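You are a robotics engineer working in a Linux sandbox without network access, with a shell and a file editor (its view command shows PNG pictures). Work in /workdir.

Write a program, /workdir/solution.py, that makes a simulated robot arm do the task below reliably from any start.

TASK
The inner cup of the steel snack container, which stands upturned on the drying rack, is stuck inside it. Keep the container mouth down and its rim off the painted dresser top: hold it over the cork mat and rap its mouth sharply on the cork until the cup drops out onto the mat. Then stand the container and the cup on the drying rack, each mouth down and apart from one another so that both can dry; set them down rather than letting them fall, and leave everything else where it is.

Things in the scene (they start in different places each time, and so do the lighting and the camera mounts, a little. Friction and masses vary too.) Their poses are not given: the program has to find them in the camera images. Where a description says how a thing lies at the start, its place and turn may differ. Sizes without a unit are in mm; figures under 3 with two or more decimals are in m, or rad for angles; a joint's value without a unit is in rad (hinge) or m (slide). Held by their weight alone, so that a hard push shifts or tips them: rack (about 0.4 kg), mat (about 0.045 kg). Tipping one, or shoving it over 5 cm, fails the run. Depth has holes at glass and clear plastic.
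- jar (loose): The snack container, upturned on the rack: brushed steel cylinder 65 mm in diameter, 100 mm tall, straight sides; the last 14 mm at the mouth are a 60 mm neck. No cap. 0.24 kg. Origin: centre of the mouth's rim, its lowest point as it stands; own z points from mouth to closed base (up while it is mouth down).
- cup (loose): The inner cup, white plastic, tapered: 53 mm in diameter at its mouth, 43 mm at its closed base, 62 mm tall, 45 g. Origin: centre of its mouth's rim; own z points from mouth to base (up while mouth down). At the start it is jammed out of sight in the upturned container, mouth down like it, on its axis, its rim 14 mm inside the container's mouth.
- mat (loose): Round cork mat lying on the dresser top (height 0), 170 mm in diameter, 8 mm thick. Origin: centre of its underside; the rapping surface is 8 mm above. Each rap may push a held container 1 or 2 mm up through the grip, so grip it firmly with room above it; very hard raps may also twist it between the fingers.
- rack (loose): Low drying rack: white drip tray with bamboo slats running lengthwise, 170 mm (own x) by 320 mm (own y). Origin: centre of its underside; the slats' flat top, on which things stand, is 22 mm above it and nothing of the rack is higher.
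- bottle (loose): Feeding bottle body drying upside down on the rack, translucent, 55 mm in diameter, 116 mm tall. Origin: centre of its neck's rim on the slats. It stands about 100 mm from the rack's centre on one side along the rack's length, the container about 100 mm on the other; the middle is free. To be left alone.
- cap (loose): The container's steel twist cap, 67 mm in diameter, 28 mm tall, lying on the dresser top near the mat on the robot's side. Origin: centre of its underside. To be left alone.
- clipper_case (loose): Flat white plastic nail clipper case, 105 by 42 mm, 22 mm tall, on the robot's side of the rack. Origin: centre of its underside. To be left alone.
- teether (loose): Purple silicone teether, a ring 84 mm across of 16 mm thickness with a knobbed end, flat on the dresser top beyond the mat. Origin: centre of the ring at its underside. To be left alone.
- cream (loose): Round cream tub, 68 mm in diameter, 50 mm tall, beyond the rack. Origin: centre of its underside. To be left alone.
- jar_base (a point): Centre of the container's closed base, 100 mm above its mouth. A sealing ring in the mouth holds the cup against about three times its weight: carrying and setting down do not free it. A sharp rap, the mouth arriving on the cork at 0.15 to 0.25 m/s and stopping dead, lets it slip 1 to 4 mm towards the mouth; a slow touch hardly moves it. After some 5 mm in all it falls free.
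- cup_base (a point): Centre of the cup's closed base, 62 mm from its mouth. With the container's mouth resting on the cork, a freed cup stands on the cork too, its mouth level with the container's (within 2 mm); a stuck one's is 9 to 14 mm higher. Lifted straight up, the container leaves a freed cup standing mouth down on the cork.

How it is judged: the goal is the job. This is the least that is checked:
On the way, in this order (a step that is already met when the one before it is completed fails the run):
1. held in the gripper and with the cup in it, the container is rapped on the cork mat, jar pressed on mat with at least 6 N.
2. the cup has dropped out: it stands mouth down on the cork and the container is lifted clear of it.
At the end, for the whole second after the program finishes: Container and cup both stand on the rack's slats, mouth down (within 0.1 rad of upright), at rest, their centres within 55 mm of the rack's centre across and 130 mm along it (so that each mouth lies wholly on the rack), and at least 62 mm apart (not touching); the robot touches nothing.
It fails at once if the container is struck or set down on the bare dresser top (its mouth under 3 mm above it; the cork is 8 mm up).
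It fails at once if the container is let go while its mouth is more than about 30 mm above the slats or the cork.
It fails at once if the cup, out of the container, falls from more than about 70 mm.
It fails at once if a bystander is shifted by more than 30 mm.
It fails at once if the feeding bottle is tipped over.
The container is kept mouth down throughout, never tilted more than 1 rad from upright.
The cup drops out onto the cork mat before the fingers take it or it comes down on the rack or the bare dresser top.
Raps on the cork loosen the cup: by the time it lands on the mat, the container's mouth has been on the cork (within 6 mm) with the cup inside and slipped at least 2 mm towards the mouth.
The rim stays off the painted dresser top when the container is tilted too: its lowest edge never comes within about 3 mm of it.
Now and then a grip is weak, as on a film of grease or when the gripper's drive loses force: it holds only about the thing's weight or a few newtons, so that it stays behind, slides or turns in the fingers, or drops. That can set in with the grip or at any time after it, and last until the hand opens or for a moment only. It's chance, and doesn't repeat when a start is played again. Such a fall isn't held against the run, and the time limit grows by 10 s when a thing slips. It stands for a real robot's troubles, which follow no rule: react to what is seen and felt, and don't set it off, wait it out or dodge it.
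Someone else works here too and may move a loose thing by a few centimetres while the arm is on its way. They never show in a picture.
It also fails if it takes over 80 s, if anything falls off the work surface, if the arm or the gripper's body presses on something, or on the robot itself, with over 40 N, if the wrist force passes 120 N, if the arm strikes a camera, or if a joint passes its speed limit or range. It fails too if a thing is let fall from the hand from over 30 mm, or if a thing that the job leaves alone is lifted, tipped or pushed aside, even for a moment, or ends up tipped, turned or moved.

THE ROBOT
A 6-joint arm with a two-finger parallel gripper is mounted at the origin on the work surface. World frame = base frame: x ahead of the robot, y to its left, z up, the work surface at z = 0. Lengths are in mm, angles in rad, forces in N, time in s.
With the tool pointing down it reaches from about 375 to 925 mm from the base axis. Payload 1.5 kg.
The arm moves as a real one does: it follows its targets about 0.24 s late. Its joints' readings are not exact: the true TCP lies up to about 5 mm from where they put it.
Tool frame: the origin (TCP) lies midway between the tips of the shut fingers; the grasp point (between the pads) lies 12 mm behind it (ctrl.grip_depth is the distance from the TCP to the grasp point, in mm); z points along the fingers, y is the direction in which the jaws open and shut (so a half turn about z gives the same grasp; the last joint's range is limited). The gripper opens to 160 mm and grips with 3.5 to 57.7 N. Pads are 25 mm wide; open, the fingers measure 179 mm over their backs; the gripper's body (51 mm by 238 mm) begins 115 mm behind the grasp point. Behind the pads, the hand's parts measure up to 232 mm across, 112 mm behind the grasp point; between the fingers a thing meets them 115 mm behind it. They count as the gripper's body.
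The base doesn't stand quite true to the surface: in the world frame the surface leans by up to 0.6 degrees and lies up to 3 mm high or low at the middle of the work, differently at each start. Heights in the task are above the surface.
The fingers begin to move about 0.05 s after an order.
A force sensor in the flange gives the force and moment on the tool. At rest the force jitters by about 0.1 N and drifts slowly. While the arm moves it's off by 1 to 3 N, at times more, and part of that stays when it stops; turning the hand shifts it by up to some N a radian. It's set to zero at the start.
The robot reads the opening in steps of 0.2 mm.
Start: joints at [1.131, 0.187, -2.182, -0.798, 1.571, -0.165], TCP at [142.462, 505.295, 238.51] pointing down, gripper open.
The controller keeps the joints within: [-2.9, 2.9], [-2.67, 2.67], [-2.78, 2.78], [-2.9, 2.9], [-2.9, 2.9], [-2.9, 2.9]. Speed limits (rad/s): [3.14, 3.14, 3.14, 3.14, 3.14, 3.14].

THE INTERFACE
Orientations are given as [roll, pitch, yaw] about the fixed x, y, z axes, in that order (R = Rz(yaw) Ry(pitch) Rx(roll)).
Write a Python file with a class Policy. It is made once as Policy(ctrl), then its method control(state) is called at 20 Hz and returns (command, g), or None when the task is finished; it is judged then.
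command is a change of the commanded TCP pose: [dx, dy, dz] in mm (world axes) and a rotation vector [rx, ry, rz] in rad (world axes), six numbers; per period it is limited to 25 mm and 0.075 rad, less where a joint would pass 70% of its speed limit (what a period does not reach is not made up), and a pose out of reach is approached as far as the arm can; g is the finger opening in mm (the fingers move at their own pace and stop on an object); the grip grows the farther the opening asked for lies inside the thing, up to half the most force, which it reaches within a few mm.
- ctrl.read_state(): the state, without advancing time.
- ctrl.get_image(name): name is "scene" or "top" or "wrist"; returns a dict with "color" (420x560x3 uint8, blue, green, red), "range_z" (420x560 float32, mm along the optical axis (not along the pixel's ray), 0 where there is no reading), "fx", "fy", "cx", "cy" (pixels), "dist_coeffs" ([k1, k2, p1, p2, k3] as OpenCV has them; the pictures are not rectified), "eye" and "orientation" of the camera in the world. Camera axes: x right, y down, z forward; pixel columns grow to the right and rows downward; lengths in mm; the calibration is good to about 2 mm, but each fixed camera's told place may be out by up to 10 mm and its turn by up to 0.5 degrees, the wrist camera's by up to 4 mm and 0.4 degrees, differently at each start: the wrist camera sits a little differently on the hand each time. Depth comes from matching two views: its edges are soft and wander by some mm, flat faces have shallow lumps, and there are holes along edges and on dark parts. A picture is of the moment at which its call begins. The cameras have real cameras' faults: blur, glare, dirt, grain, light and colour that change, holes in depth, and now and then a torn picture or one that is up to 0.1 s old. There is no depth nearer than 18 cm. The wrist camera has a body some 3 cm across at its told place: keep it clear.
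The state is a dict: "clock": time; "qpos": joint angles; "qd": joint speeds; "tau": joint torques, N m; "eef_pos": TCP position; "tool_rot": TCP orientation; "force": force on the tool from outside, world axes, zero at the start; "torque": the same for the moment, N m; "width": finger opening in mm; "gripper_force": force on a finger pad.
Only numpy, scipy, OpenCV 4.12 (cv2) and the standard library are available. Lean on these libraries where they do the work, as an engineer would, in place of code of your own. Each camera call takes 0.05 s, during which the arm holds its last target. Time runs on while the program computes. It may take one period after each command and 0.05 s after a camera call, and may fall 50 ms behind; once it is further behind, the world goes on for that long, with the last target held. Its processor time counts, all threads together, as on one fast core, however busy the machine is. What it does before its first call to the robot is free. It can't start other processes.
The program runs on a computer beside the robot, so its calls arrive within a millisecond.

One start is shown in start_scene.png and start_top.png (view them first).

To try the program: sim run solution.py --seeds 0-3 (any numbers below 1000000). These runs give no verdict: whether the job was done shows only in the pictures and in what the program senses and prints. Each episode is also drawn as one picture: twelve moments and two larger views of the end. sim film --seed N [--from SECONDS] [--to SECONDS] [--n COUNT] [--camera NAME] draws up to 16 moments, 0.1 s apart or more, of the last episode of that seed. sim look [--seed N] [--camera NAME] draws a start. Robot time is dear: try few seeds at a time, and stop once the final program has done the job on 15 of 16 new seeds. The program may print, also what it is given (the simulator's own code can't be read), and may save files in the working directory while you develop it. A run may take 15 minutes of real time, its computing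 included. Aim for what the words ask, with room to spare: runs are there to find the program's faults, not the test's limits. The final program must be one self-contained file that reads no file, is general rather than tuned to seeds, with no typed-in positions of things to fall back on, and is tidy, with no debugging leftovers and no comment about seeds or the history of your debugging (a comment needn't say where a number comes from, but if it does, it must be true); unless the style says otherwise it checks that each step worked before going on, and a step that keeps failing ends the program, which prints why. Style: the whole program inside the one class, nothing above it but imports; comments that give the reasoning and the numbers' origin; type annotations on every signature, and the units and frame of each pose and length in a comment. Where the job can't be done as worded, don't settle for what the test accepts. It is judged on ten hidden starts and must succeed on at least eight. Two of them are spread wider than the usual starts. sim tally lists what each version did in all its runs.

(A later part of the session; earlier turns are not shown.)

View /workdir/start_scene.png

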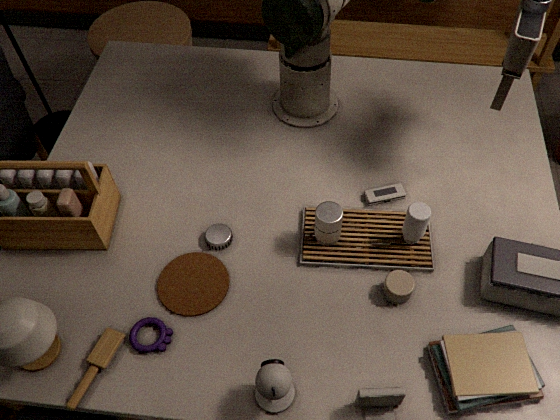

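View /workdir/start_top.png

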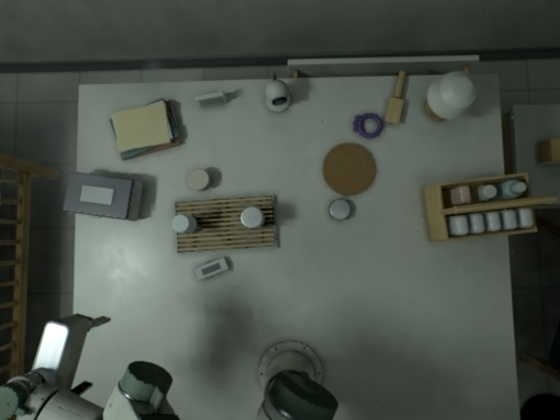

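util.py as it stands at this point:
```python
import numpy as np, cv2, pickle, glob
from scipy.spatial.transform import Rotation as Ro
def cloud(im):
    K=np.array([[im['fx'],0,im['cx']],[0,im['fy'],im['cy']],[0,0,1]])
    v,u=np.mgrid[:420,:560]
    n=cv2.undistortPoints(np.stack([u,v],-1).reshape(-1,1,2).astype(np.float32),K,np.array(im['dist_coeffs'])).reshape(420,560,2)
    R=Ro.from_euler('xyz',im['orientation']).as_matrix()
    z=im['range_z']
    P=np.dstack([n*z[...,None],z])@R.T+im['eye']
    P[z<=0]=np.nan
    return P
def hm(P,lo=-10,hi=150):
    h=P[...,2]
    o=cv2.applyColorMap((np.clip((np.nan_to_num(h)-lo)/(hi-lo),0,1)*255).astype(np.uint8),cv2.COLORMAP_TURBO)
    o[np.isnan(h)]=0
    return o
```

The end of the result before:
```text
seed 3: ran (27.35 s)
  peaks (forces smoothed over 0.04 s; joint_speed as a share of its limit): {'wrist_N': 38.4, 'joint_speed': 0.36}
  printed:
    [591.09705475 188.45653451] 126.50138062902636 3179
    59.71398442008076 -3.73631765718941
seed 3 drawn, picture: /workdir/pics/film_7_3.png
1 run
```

View /workdir/pics/film_7_3.png

```bash
cd /workdir; python3 -c "
from util import *
np.set_printoptions(precision=1,suppress=True,linewidth=200)
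log,ims=pickle.load(open('data/p1.pkl','rb'))
t=[]
for k in ('rack','pre','down','closed','overmat','touch','raised','aside'):
    im=ims[k]['wrist']; t.append(np.hstack([im['color'],hm(cloud(im))]))
cv2.imwrite('m.png',np.vstack([np.hstack(t[i:i+2]) for i in range(0,8,2)]))
for i,l in enumerate(log):
    if l['tag'][:3] in('rap','tou') or i%5==0:
        print('%.2f'%l['clock'],l['tag'],l['cmd'],l['eef_pos']-l['cmd'],'%.1f'%l['eef_pos'][2],l['force'],'%.1f %.1f'%(l['width'],l['gripper_force']),np.array([l['tool_rot'][0]%(2*np.pi)-np.pi,l['tool_rot'][1]])*1000)
"
```

View /workdir/m.png

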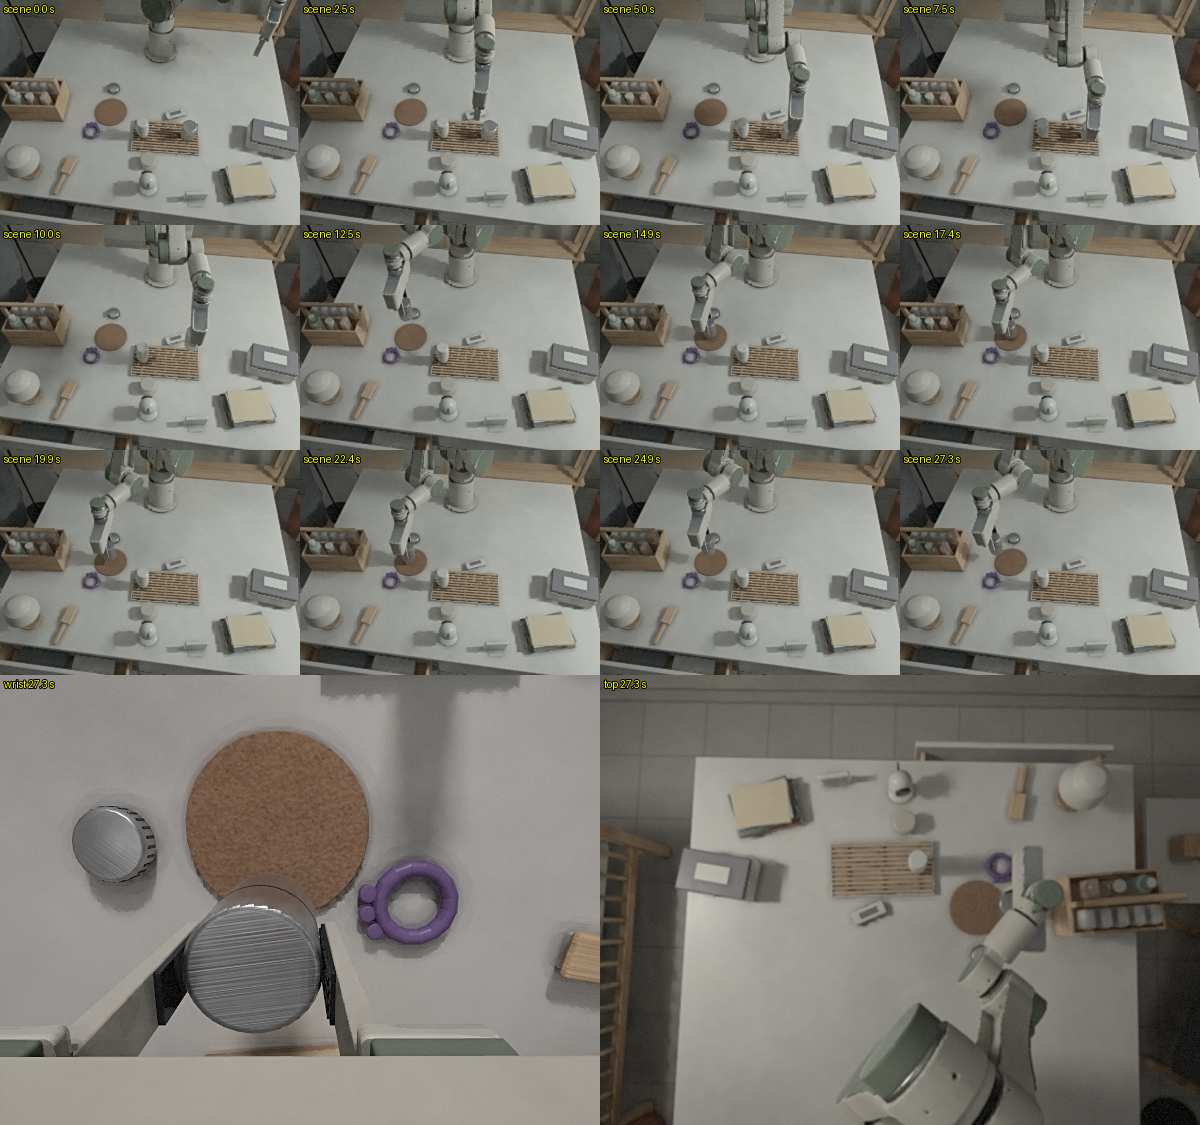

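```text
0.00 move [143.1 504.7 238.5] [-3.3 -5.1 -7.4] 231.1 [0. 0. 0.] 160.0 0.0 [ 3.1 18.9]
0.40 move [165.8 484.3 239.7] [-24.4  15.   -7.5] 232.2 [-1.  -0.2 -1.4] 160.0 0.0 [ 3.1 16.4]
0.65 move [217.4 437.8 242.3] [-53.9  47.   -4.1] 238.2 [-1.   0.6 -0.5] 160.0 0.0 [1.3 4.1]
0.90 move [290.2 372.2 245.9] [-78.7  70.6  -5. ] 240.9 [-0.7  1.5 -1.3] 160.0 0.0 [1.6 3.3]
1.15 move [373.  297.5 250.1] [-91.5  84.3  -4.9] 245.2 [-1.2  0.4 -0.9] 160.0 0.0 [0.7 0.8]
1.40 move [453.3 225.2 254.1] [-92.   84.4  -5.3] 248.8 [-0.4 -0.5 -1.2] 160.0 0.0 [1.5 1.2]
1.65 move [518.8 166.2 257.4] [-77.9  71.8  -4.4] 253.0 [-1.  -0.2 -0.2] 160.0 0.0 [1.5 0.9]
1.90 move [559.5 129.4 259.5] [-52.3  47.2  -3.6] 255.8 [-0.1 -1.2 -1.4] 160.0 0.0 [2.7 0.9]
2.15 move [570. 120. 260.] [-19.4  15.8  -2.7] 257.3 [-0.3 -0.5 -0.1] 160.0 0.0 [3.7 0.8]
2.40 move [570. 120. 260.] [-3.4  2.2 -0.9] 259.1 [-0.5 -0.4 -0. ] 160.0 0.0 [1.7 0.3]
2.65 move [570. 120. 260.] [-0.9  0.8 -0.1] 259.9 [-0.5  0.2 -1. ] 160.0 0.0 [0.4 0.1]
3.05 move [570.5 121.7 257.3] [-0.6 -1.6  2.6] 260.0 [-0.6 -0.  -0.8] 160.0 0.0 [0.1 0. ]
3.30 move [575.8 138.7 230.4] [ -3.9 -17.5  27.3] 257.7 [-0.3 -1.  -0. ] 160.0 0.0 [-2.5  0.1]
3.55 move [583.8 164.8 189. ] [ -7.9 -28.2  44. ] 233.0 [-1.3  0.5  0.3] 160.0 0.0 [-0.1  0.1]
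3.80 move [589.9 184.7 157.4] [ -6.9 -23.9  36.3] 193.8 [ 0.2  0.5 -0.6] 160.0 0.0 [2.5 0.3]
4.05 move [591.1 188.5 151.5] [-3.7 -7.6  8.5] 160.0 [-0.8 -0.1 -1. ] 160.0 0.0 [7.  0.9]
4.30 move [591.1 188.5 151.5] [-0.1 -1.   1.5] 153.0 [-0.4 -0.  -0.2] 160.0 0.0 [ 0.  -0.1]
4.55 move [591.1 188.5 151.5] [ 0.2 -0.3  0.8] 152.3 [-0.8 -0.4 -0.3] 160.0 0.0 [-0.9 -0.2]
4.95 move [591.1 188.5 147.4] [ 0.  -0.   4.2] 151.6 [-1.4 -0.1 -0. ] 155.4 0.0 [-0.1 -0.1]
5.20 move [591.1 188.5 125.6] [ 1.6  0.3 22.9] 148.5 [-0.4 -0.2 -0.1] 112.8 0.0 [-3.8 -0.7]
5.45 move [591.1 188.5  97. ] [ 0.4  0.1 30.8] 127.8 [ 0.2 -0.2  0.3] 109.9 0.0 [-0.2 -0.1]
5.70 move [591.1 188.5  78.3] [-0.1  0.  22. ] 100.3 [-0.6  0.5 -0.3] 109.9 0.0 [1.5 0.2]
5.95 move [591.1 188.5  76.5] [-0.3 -0.   4.8] 81.3 [-0.1 -0.2 -1. ] 109.9 0.0 [1.6 0.2]
6.20 move [591.1 188.5  76.5] [0.5 0.1 1.3] 77.8 [-0.2  0.1  0. ] 109.9 0.0 [-1.2 -0.2]
6.60 close [591.1 188.5  76.5] [0.1 0.  0.2] 76.7 [-0.5  0.3  0.2] 105.6 0.0 [-0.3 -0.1]
6.85 close [591.1 188.5  76.5] [0.1 0.  0.1] 76.6 [-0.5  0.1 -0.3] 65.3 28.8 [-0.2 -0. ]
7.10 close [591.1 188.5  76.5] [0.1 0.  0.1] 76.6 [-0.8  0.2  0.5] 65.3 28.8 [-0.3 -0. ]
7.35 close [591.1 188.5  76.5] [0.1 0.  0.1] 76.6 [-1.  -0.1  0.4] 65.3 28.8 [-0.3  0. ]
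7.60 close [591.1 188.5  76.5] [0.1 0.  0.1] 76.6 [-1.  -0.1  1.1] 65.3 28.8 [-0.3  0. ]
8.00 lift [591.1 188.5  82.2] [ 0.1  0.  -5.6] 76.6 [-0.7  0.1  1.2] 65.3 28.8 [-0.3 -0. ]
8.25 lift [591.1 188.5 114. ] [ -3.1  -0.5 -34.8] 79.2 [-0.9  0.3 -6.2] 65.3 28.8 [9.  1.4]
8.50 lift [591.1 188.5 161.3] [ -1.   -0.2 -51.4] 109.9 [-0.1 -0.3 -4.6] 65.3 28.8 [2.8 0.5]
8.75 lift [591.1 188.5 204.5] [ -0.7  -0.1 -50. ] 154.5 [-0.4  0.  -4.7] 65.3 28.8 [1.4 0.2]
9.00 lift [591.1 188.5 225.9] [ -0.5  -0.1 -27.8] 198.1 [ 0.5 -0.6 -4. ] 65.3 28.8 [-0.9 -0.1]
9.25 lift [591.1 188.5 226.5] [-0.3  0.  -4.3] 222.2 [-0.7 -0.1 -3.1] 65.3 28.8 [-2.1 -0.4]
9.50 lift [591.1 188.5 226.5] [-0.9 -0.1 -1.8] 224.7 [-0.4 -0.4 -4.1] 65.3 28.8 [2.4 0.4]
9.75 lift [591.1 188.5 226.5] [-0.3 -0.  -0.6] 225.9 [-0.  -0.1 -3.9] 65.3 28.8 [0.9 0.2]
10.15 lift [586.9 173.2 226.5] [ 4.  15.2  0.1] 226.6 [-0.3 -0.1 -4.5] 65.3 28.8 [ 0. -0.]
10.40 lift [575.1 129.8 226.5] [11.9 44.9  0.1] 226.6 [-0.3  1.5 -4.6] 65.3 28.8 [ 0.4 -0.4]
10.65 lift [557.4  64.9 226.5] [19.3 69.   0.4] 226.9 [-1.1  0.8 -5.5] 65.3 28.8 [-0.4 -0. ]
10.90 lift [536.5 -11.8 226.5] [24.1 83.9  0.9] 227.4 [-0.6 -0.  -4.4] 65.3 28.8 [-1.1  0.2]
11.15 lift [515.7 -88.4 226.5] [25.  85.9  1.3] 227.8 [ 0.  -0.4 -4.5] 65.3 28.8 [-1.8  0.8]
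11.40 lift [ 498.  -153.4  226.5] [22.  74.9  1.5] 228.0 [-0.3  0.3 -5.1] 65.3 28.8 [-2.1  1.5]
11.65 lift [ 486.2 -196.8  226.5] [15.3 52.4  1.5] 228.0 [ 0.2 -0.9 -4.4] 65.3 28.8 [-1.9  2.1]
11.90 lift [ 482.  -212.   226.5] [ 5.9 21.7  1.7] 228.2 [-0.2 -0.7 -3.9] 65.3 28.8 [-2.7  3.1]
12.15 lift [ 482.  -212.   226.5] [0.8 3.3 0.4] 226.9 [-0.4 -0.4 -4.1] 65.3 28.8 [-0.6  0.9]
12.40 lift [ 482.  -212.   226.5] [0.3 0.9 0.1] 226.6 [-0.2 -0.2 -3.7] 65.3 28.8 [-0.2  0.1]
12.65 lift [ 482.  -212.   225.9] [0.1 0.3 0.7] 226.5 [-0.4  0.1 -4.4] 65.3 28.8 [-0.1 -0. ]
13.05 lift [ 482.  -212.   204.7] [ 0.6 -0.3 21. ] 225.7 [-0.3  0.3 -3.8] 65.3 28.8 [-1.2  0.6]
13.30 lift [ 482.  -212.   161.7] [ 0.7 -0.4 45. ] 206.7 [-0.9 -0.3 -3.4] 65.3 28.8 [-1.2  0.7]
13.55 lift [ 482.  -212.   114.8] [ 1.3 -0.7 52.4] 167.2 [-0.8 -0.4 -4.4] 65.3 28.8 [-0.6  0.3]
13.80 lift [ 482.  -212.    83.2] [ 1.1 -0.7 37.8] 121.0 [-1.  -0.3 -3.7] 65.3 28.8 [ 1.3 -1. ]
14.05 lift [ 482.  -212.    77.5] [ 0.5 -0.4  9.7] 87.2 [-1.2  0.2 -4.3] 65.3 28.8 [ 3.  -2.1]
14.30 lift [ 482.  -212.    77.5] [ 0.7 -0.5  1.5] 79.0 [-0.3 -0.3 -4. ] 65.3 28.8 [-0.5  0.3]
14.55 lift [ 482.  -212.    77.5] [ 0.5 -0.4  0.8] 78.3 [-0.6 -0.2 -4.1] 65.3 28.8 [-1.2  0.7]
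14.70 touch [ 482.  -212.    76.8] [ 0.2 -0.2  1.2] 77.9 [-0.9  0.2 -4. ] 65.3 28.8 [-0.7  0.4]
14.90 touch [ 482. -212.   76.] [ 0.1 -0.1  1.6] 77.6 [-1.1 -0.3 -4.3] 65.3 28.8 [-0.3  0.1]
14.95 touch [ 482.  -212.    75.3] [ 0.1 -0.1  2.4] 77.6 [-0.7  0.1 -4.1] 65.3 28.8 [-0.3  0.1]
15.00 touch [ 482.  -212.    74.5] [ 0.1 -0.1  3. ] 77.6 [-0.9  0.1 -4. ] 65.3 28.8 [-0.4  0.2]
15.05 touch [ 482.  -212.    73.8] [ 0.2 -0.2  3.6] 77.3 [-1.  -0.8 -4. ] 65.3 28.8 [-0.7  0.3]
15.10 touch [ 482. -212.   73.] [ 0.2 -0.2  3.9] 76.9 [-0.8 -0.6 -3.6] 65.3 28.8 [-0.6  0.3]
15.15 touch [ 482.  -212.    72.3] [ 0.1 -0.1  4. ] 76.3 [-0.2 -0.  -3.5] 65.3 28.8 [-0.4  0.2]
15.20 touch [ 482.  -212.    71.5] [ 0.  -0.1  4. ] 75.5 [-0.3 -0.4 -3.7] 65.3 28.8 [-0.2 -0. ]
15.25 touch [ 482.  -212.    70.8] [-0.  -0.1  4.1] 74.8 [-0.5  0.1 -3.5] 65.3 28.8 [ 0.  -0.1]
15.30 touch [ 482. -212.   70.] [-0.  -0.   4.1] 74.1 [-0.5 -0.3 -3.7] 65.3 28.8 [ 0.1 -0.2]
15.35 touch [ 482.  -212.    69.3] [-0.  -0.   4.1] 73.4 [-0.4 -0.1 -4. ] 65.3 28.8 [ 0.1 -0.2]
15.40 touch [ 482.  -212.    68.5] [-0.  -0.   4.1] 72.6 [-0.4 -0.2 -4. ] 65.3 28.8 [ 0.1 -0.2]
15.45 touch [ 482.  -212.    67.8] [-0.  -0.   4.1] 71.9 [-0.5 -0.4 -3.9] 65.3 28.8 [ 0.1 -0.2]
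15.50 touch [ 482. -212.   67.] [-0.  -0.1  4.2] 71.2 [ 0.   0.1 -4. ] 65.3 28.8 [ 0.  -0.1]
15.55 touch [ 482.  -212.    66.3] [-0.  -0.1  4.2] 70.4 [-0.1 -0.2 -4.3] 65.3 28.8 [ 0.  -0.1]
15.60 touch [ 482.  -212.    65.5] [ 0.  -0.1  4.2] 69.7 [-0.3  0.5 -4.2] 65.3 28.8 [-0.  -0.1]
15.65 touch [ 482.  -212.    64.8] [-0.  -0.1  4.2] 69.0 [ 0.3  0.2 -3.5] 65.3 28.8 [ 0. -0.]
15.70 touch [ 482. -212.   64.] [-0.  -0.1  4.2] 68.2 [ 0.5 -0.2 -3.8] 65.3 28.8 [ 0. -0.]
15.75 touch [ 482.  -212.    63.3] [ 0.  -0.1  4.2] 67.5 [ 0.3 -0.2 -3.8] 65.3 28.8 [-0. -0.]
15.80 touch [ 482.  -212.    62.5] [ 0.  -0.1  4.3] 66.8 [ 0.1 -0.4 -3.6] 65.3 28.8 [-0.  0.]
15.85 touch [ 482.  -212.    61.8] [ 0.  -0.1  4.3] 66.0 [-0.2 -0.2 -3.8] 65.3 28.8 [-0.  0.]
15.90 touch [ 482. -212.   61.] [ 0.  -0.1  4.3] 65.3 [-0.9 -0.2 -3.8] 65.3 28.8 [-0.  0.]
15.95 touch [ 482.  -212.    60.3] [ 0.  -0.1  4.3] 64.5 [-0.2 -0.2 -3.5] 65.3 28.8 [-0.  0.]
16.00 touch [ 482.  -212.    59.5] [ 0.  -0.1  4.3] 63.8 [ 0.1 -0.5 -3.8] 65.3 28.8 [-0.  0.]
16.05 touch [ 482.  -212.    58.8] [ 0.  -0.1  4.3] 63.0 [-0.3 -0.4 -4.3] 65.3 28.8 [-0.  0.]
16.10 touch [ 482. -212.   58.] [ 0.  -0.1  4.3] 62.3 [-0.2 -0.1 -4.3] 65.3 28.8 [-0.  0.]
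16.15 touch [ 482.  -212.    57.3] [ 0.  -0.1  4.3] 61.5 [-0.3 -0.2 -3.9] 65.3 28.8 [-0.  0.]
16.20 touch [ 482.  -212.    56.5] [ 0.  -0.1  4.3] 60.8 [-0.4 -0.2 -3.8] 65.3 28.8 [-0.1  0. ]
16.25 touch [ 482.  -212.    55.8] [ 0.  -0.1  4.3] 60.0 [-0.4 -0.1 -3.5] 65.3 28.8 [-0.  0.]
16.30 touch [ 482.  -212.    55.8] [ 0.2 -0.3  4. ] 59.7 [-2.7  1.4  4.3] 65.3 28.8 [-1.   1.1]
16.35 touch [ 482.  -212.    55.8] [ 0.8 -0.8  3.9] 59.7 [-4.6  2.9 11.1] 65.3 28.8 [-2.6  2.7]
16.40 touch [ 482.  -212.    55.8] [ 1.1 -1.1  3.9] 59.6 [-7.3  3.7 16.6] 65.3 28.7 [-4.1  3.9]
16.45 touch [ 482.  -212.    55.8] [ 1.4 -1.4  3.8] 59.5 [-8.8  5.3 22. ] 65.3 28.7 [-5.2  5.3]
16.50 touch [ 482.  -212.    55.8] [ 1.7 -1.6  3.8] 59.5 [-9.9  6.  25. ] 65.3 28.7 [-6.2  6.1]
16.55 touch [ 482.  -212.    55.8] [ 1.9 -1.8  3.7] 59.5 [-10.4   6.5  26.7] 65.3 28.7 [-6.8  6.7]
16.60 touch [ 482.  -212.    55.8] [ 1.9 -1.8  3.7] 59.5 [-11.4   7.1  27.1] 65.3 28.7 [-7.1  7.1]
16.65 touch [ 482.  -212.    55.8] [ 2.1 -2.   3.8] 59.5 [-9.9  6.  26.1] 65.3 28.7 [-7.7  7.4]
16.70 touch [ 482.  -212.    55.8] [ 2.2 -2.   3.7] 59.5 [-9.9  6.1 26.8] 65.3 28.7 [-8.   7.5]
16.75 touch [ 482.  -212.    55.8] [ 2.2 -2.   3.7] 59.5 [-10.4   6.2  27.2] 65.3 28.7 [-8.   7.7]
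16.80 touch [ 482.  -212.    55.8] [ 2.2 -2.1  3.7] 59.5 [-10.3   6.4  27.1] 65.3 28.7 [-8.1  7.7]
16.85 touch [ 482.  -212.    55.8] [ 2.2 -2.1  3.7] 59.5 [-10.6   6.3  27.6] 65.3 28.7 [-8.1  7.8]
17.10 up [ 482.  -212.    58.7] [ 2.3 -2.1  0.8] 59.5 [-10.5   6.2  27.3] 65.3 28.7 [-8.2  7.8]
17.35 up [ 482.  -212.    83.4] [  0.8  -1.  -23.6] 59.8 [ 1.1 -1.1 -3.4] 65.3 28.8 [-2.2  2.3]
17.60 up [ 482.  -212.    99.7] [ -0.5   0.2 -19.8] 79.9 [-0.3  0.3 -4.1] 65.3 28.8 [ 0.6 -0.2]
17.85 up [ 482.  -212.    99.7] [ 0.3 -0.3 -2.4] 97.3 [-0.3  0.6 -3.4] 65.3 28.8 [-1.9  1.4]
18.10 up [ 482.  -212.    99.7] [-0.5  0.2 -1.1] 98.7 [-0.6 -0.3 -4.3] 65.3 28.8 [ 1.3 -0.7]
18.15 rap0 [ 482.  -212.    89.7] [-0.4  0.2  9.1] 98.8 [-0.  -0.5 -3.8] 65.3 28.8 [ 1.1 -0.7]
18.20 rap0 [ 482.  -212.    79.7] [-0.4  0.1 19.3] 99.0 [-0.  -0.3 -3.9] 65.3 28.8 [ 1.  -0.6]
18.25 rap0 [ 482.  -212.    69.7] [-0.3  0.1 29.4] 99.1 [-0.1 -0.6 -3.9] 65.3 28.8 [ 0.8 -0.4]
18.30 rap0 [ 482.  -212.    59.7] [ 0.4 -0.3 39.2] 98.9 [-0.6  0.8 -3. ] 65.3 28.8 [-1.4  1.1]
18.35 rap0 [ 482.  -212.    59.7] [ 2.3 -1.2 37.3] 97.0 [ 0.4  0.5 -1.2] 65.3 28.8 [-6.3  3.7]
18.40 rap0 [ 482.  -212.    59.7] [ 3.1 -2.  32.3] 92.0 [-0.1 -0.9 -2. ] 65.3 28.8 [-8.   5.2]
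18.45 rap0 [ 482.  -212.    59.7] [ 2.7 -1.7 24.4] 84.2 [ 0.2  0.2 -3. ] 65.3 28.8 [-6.   3.8]
18.50 rap0 [ 482.  -212.    59.7] [ 1.2 -0.8 15.8] 75.5 [ 0.8 -0.2 -4.9] 65.3 28.8 [-1.   0.4]
18.55 rap0 [ 482.  -212.    59.7] [-0.4  0.1  8.9] 68.6 [-0.5  0.6 -6.4] 65.3 28.8 [ 3.8 -2.3]
18.60 rap0 [ 482.  -212.    59.7] [-0.7  0.5  4.9] 64.6 [-0.4  0.7 -5.6] 65.3 28.8 [ 4.4 -3.2]
18.65 rap0 [ 482.  -212.    59.7] [-0.3  0.2  3.1] 62.8 [-0.2  0.2 -4.9] 65.3 28.8 [ 2.9 -2. ]
18.70 rap0 [ 482.  -212.    59.7] [ 0.3 -0.3  2.4] 62.1 [-0.8  0.4 -4.5] 65.3 28.8 [ 0.8 -0.6]
18.75 rap0 [ 482.  -212.    59.7] [ 0.7 -0.4  2.1] 61.8 [-0.3 -0.  -4.1] 65.3 28.8 [-0.8  0.3]
18.80 rap0 [ 482.  -212.    59.7] [ 0.9 -0.5  1.9] 61.6 [-0.5  0.3 -3.9] 65.3 28.8 [-1.6  0.9]
18.85 rap0 [ 482.  -212.    59.7] [ 0.8 -0.5  1.7] 61.4 [-0.4 -0.1 -4.1] 65.3 28.8 [-1.8  1.1]
18.90 rap0 [ 482.  -212.    59.7] [ 0.8 -0.4  1.5] 61.2 [-0.2 -0.  -3.7] 65.3 28.8 [-1.8  1. ]
18.95 rap0 [ 482.  -212.    59.7] [ 0.7 -0.4  1.2] 60.9 [-0.5  0.1 -4.2] 65.3 28.8 [-1.7  0.9]
19.00 rap0 [ 482.  -212.    59.7] [ 0.5 -0.3  1. ] 60.7 [-0.1 -0.1 -4. ] 65.3 28.8 [-1.4  0.9]
19.10 up [ 482.  -212.    62.4] [ 0.4 -0.2 -2. ] 60.4 [-0.1 -0.1 -4. ] 65.3 28.8 [-1.   0.5]
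19.35 up [ 482.  -212.    84.9] [ -0.7   0.4 -22.9] 62.0 [-0.9 -0.2 -4.9] 65.3 28.8 [ 2.1 -1.5]
19.60 up [ 482.  -212.    99.7] [ -0.5   0.4 -17.7] 82.0 [-0.8 -0.2 -4.5] 65.3 28.8 [ 0.4 -0.4]
19.85 up [ 482.  -212.    99.7] [ 0.5 -0.2 -2. ] 97.8 [ 0.1 -0.4 -3.8] 65.3 28.8 [-2.1  1.2]
20.10 up [ 482.  -212.    99.7] [-0.4  0.3 -0.9] 98.8 [-0.1  0.  -4.3] 65.3 28.8 [ 1.  -0.8]
20.15 rap3 [ 482. -212.   89.] [-0.3  0.2 10. ] 98.9 [-0.6 -0.1 -4.3] 65.3 28.8 [ 0.9 -0.7]
20.20 rap3 [ 482.  -212.    78.2] [-0.3  0.2 20.9] 99.1 [-0.3  0.2 -4.2] 65.3 28.8 [ 0.8 -0.7]
20.25 rap3 [ 482.  -212.    67.5] [-0.2  0.1 31.7] 99.2 [-0.5 -0.  -4.1] 65.3 28.8 [ 0.7 -0.4]
20.30 rap3 [ 482.  -212.    56.7] [ 0.5 -0.3 42.3] 99.0 [-1.8  1.  -2.9] 65.3 28.8 [-1.7  1.3]
20.35 rap3 [ 482.  -212.    56.7] [ 2.5 -1.3 40.2] 96.9 [-0.4  0.7 -1.8] 65.3 28.8 [-6.9  4.2]
20.40 rap3 [ 482.  -212.    56.7] [ 3.4 -2.2 34.7] 91.4 [-0.  -0.7 -2.1] 65.3 28.8 [-8.5  5.8]
20.45 rap3 [ 482.  -212.    56.7] [ 2.9 -1.8 26.3] 83.0 [-0.2 -1.1 -3.1] 65.3 28.8 [-6.3  4.2]
20.50 rap3 [ 482.  -212.    56.7] [ 1.4 -0.9 17.1] 73.8 [-0.3 -0.  -4.8] 65.3 28.8 [-1.1  0.6]
20.55 rap3 [ 482.  -212.    56.7] [-0.4  0.   9.7] 66.4 [-0.7 -0.3 -5.7] 65.3 28.8 [ 4.  -2.2]
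20.60 rap3 [ 482.  -212.    56.7] [-0.7  0.5  5.3] 62.0 [-0.6  0.1 -5.5] 65.3 28.8 [ 4.8 -3.2]
20.65 rap3 [ 482.  -212.    56.7] [-0.3  0.2  3.3] 60.0 [-0.7 -0.  -4.7] 65.3 28.8 [ 3.2 -2. ]
20.70 rap3 [ 482.  -212.    56.7] [ 0.6 -0.5  3. ] 59.8 [-2.3  0.3 -0.1] 65.3 28.8 [-0.   0.6]
20.75 rap3 [ 482.  -212.    56.7] [ 1.3 -1.   3. ] 59.7 [-3.3  1.4  5. ] 65.3 28.8 [-2.4  2.3]
20.80 rap3 [ 482.  -212.    56.7] [ 1.5 -1.1  3. ] 59.7 [-3.9  2.2  6.3] 65.3 28.8 [-3.5  3.1]
20.85 rap3 [ 482.  -212.    56.7] [ 1.6 -1.2  2.9] 59.6 [-4.7  2.5  9. ] 65.3 28.7 [-4.1  3.8]
20.90 rap3 [ 482.  -212.    56.7] [ 1.6 -1.2  2.9] 59.6 [-5.5  2.9 10.6] 65.3 28.7 [-4.6  4.2]
20.95 rap3 [ 482.  -212.    56.7] [ 1.7 -1.3  2.9] 59.6 [-5.3  3.2 11.4] 65.3 28.7 [-4.9  4.5]
21.00 rap3 [ 482.  -212.    56.7] [ 1.7 -1.4  2.9] 59.6 [-5.8  3.6 12.1] 65.3 28.7 [-5.2  4.7]
21.10 up [ 482.  -212.    59.6] [ 1.8 -1.4  0. ] 59.6 [-6.1  3.5 12.6] 65.3 28.7 [-5.4  4.9]
21.35 up [ 482.  -212.    83.8] [  0.1  -0.2 -23.5] 60.3 [-0.9 -0.1 -5.6] 65.3 28.8 [0.3 0.3]
21.60 up [ 482.  -212.    99.7] [ -0.3   0.2 -18.9] 80.8 [-1.1  0.4 -3.9] 65.3 28.8 [0.2 0.1]
21.85 up [ 482.  -212.    99.7] [ 0.5 -0.3 -2.1] 97.6 [ 0.3  0.  -3.4] 65.3 28.8 [-2.2  1.6]
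22.10 up [ 482.  -212.    99.7] [-0.4  0.3 -1. ] 98.7 [-0.4 -0.1 -4.3] 65.3 28.8 [ 1.2 -0.7]
22.15 rap6 [ 482.  -212.    88.2] [-0.3  0.3 10.7] 98.9 [-0.2 -0.3 -4.4] 65.3 28.8 [ 1.1 -0.7]
22.20 rap6 [ 482.  -212.    76.7] [-0.3  0.2 22.3] 99.0 [-0.5  0.1 -4.4] 65.3 28.8 [ 1.  -0.6]
22.25 rap6 [ 482.  -212.    65.2] [-0.2  0.2 33.9] 99.1 [-0.4  0.2 -4.4] 65.3 28.8 [ 0.7 -0.4]
22.30 rap6 [ 482.  -212.    53.7] [ 0.6 -0.3 45.2] 98.9 [-1.6  0.4 -2.4] 65.3 28.8 [-1.9  1.4]
22.35 rap6 [ 482.  -212.    53.7] [ 2.8 -1.3 43. ] 96.7 [-0.4  0.3 -0.6] 65.3 28.8 [-7.5  4.3]
22.40 rap6 [ 482.  -212.    53.7] [ 3.6 -2.3 37.1] 90.8 [-0.8 -0.5 -2. ] 65.3 28.8 [-9.1  6. ]
22.45 rap6 [ 482.  -212.    53.7] [ 3.2 -1.9 28.2] 81.9 [-0.4 -0.7 -2.2] 65.3 28.8 [-7.   4.2]
22.50 rap6 [ 482.  -212.    53.7] [ 1.5 -0.9 18.3] 72.0 [ 0.  -0.3 -5.2] 65.3 28.8 [-1.4  0.5]
22.55 rap6 [ 482.  -212.    53.7] [-0.3  0.  10.4] 64.1 [-0.8 -0.5 -6.1] 65.3 28.8 [ 4.  -2.5]
22.60 rap6 [ 482.  -212.    53.7] [-0.5  0.6  5.8] 59.6 [-14.   10.4  25.4] 65.3 28.8 [ 4.3 -3.6]
22.65 rap6 [ 482.  -212.    53.7] [ 1.4 -0.8  5.9] 59.6 [-4.6  2.3 11.7] 65.3 28.7 [-2.2  2.3]
22.70 rap6 [ 482.  -212.    53.7] [ 2.7 -1.9  5.8] 59.5 [-8.9  5.9 25.8] 65.3 28.7 [-7.1  5.3]
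22.75 rap6 [ 482.  -212.    53.7] [ 3.  -2.2  5.7] 59.4 [-11.5   7.9  32. ] 65.3 28.7 [-8.5  7.8]
22.80 rap6 [ 482.  -212.    53.7] [ 3.6 -2.7  5.7] 59.4 [-9.1  5.9 27.2] 65.3 28.7 [-10.3   8.9]
22.85 rap6 [ 482.  -212.    53.7] [ 3.8 -2.9  5.7] 59.4 [-11.4   8.1  33. ] 65.3 28.7 [-11.3   9.5]
22.90 rap6 [ 482.  -212.    53.7] [ 3.9 -3.   5.6] 59.3 [-12.4   8.4  34.2] 65.3 28.8 [-11.5  10.4]
22.95 rap6 [ 482.  -212.    53.7] [ 4.  -3.1  5.6] 59.3 [-11.3   7.7  33.3] 65.3 28.8 [-12.3  10.3]
23.00 rap6 [ 482.  -212.    53.7] [ 4.1 -3.1  5.6] 59.3 [-11.9   7.7  33.8] 65.3 28.8 [-12.3  10.8]
23.10 up [ 482.  -212.    55.9] [ 4.1 -3.2  3.3] 59.3 [-12.8   8.5  35.2] 65.3 28.8 [-12.6  10.9]
23.35 up [ 482.  -212.    78.6] [  3.7  -2.5 -18.9] 59.7 [ 2.8 -1.8  1.7] 65.3 28.8 [-9.9  6.5]
23.60 up [ 482.  -212.   113.3] [  0.1   0.1 -37.4] 75.9 [ 0.3 -0.3 -4.4] 65.3 28.8 [ 0.4 -0.5]
23.85 up [ 482.  -212.   139.8] [  0.    0.  -31.3] 108.4 [-0.5  0.1 -4.4] 65.3 28.8 [-0.5  0.2]
24.10 up [ 482.  -212.   144.7] [ 0.2 -0.  -8.8] 135.9 [-0.3  0.2 -3.5] 65.3 28.8 [-2.5  1.4]
24.35 up [ 482.  -212.   144.7] [-0.4  0.4 -1.7] 143.1 [-0.2  0.4 -4.2] 65.3 28.8 [ 0.6 -0.6]
24.75 up [ 482.  -215.   144.7] [-0.1  3.2 -0.4] 144.4 [-0.5 -0.  -4.2] 65.3 28.8 [ 0.5 -0.5]
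25.00 up [ 482.  -242.   144.7] [ 0.3 26.9  0.4] 145.2 [-0.5  1.3 -3.8] 65.3 28.8 [-0.7 -0.1]
25.25 up [ 482.  -269.   144.7] [ 0.3 30.   0.2] 144.9 [ 0.5  0.6 -4.4] 65.3 28.8 [-0.2  0.3]
25.50 up [ 482.  -272.   144.7] [-0.1  7.2 -0.1] 144.6 [-0.7 -0.9 -4.3] 65.3 28.8 [0.2 0.6]
25.75 up [ 482.  -272.   144.7] [-0.2  1.2 -0.1] 144.6 [-0.3  0.3 -4.1] 65.3 28.8 [ 0.5 -0. ]
```

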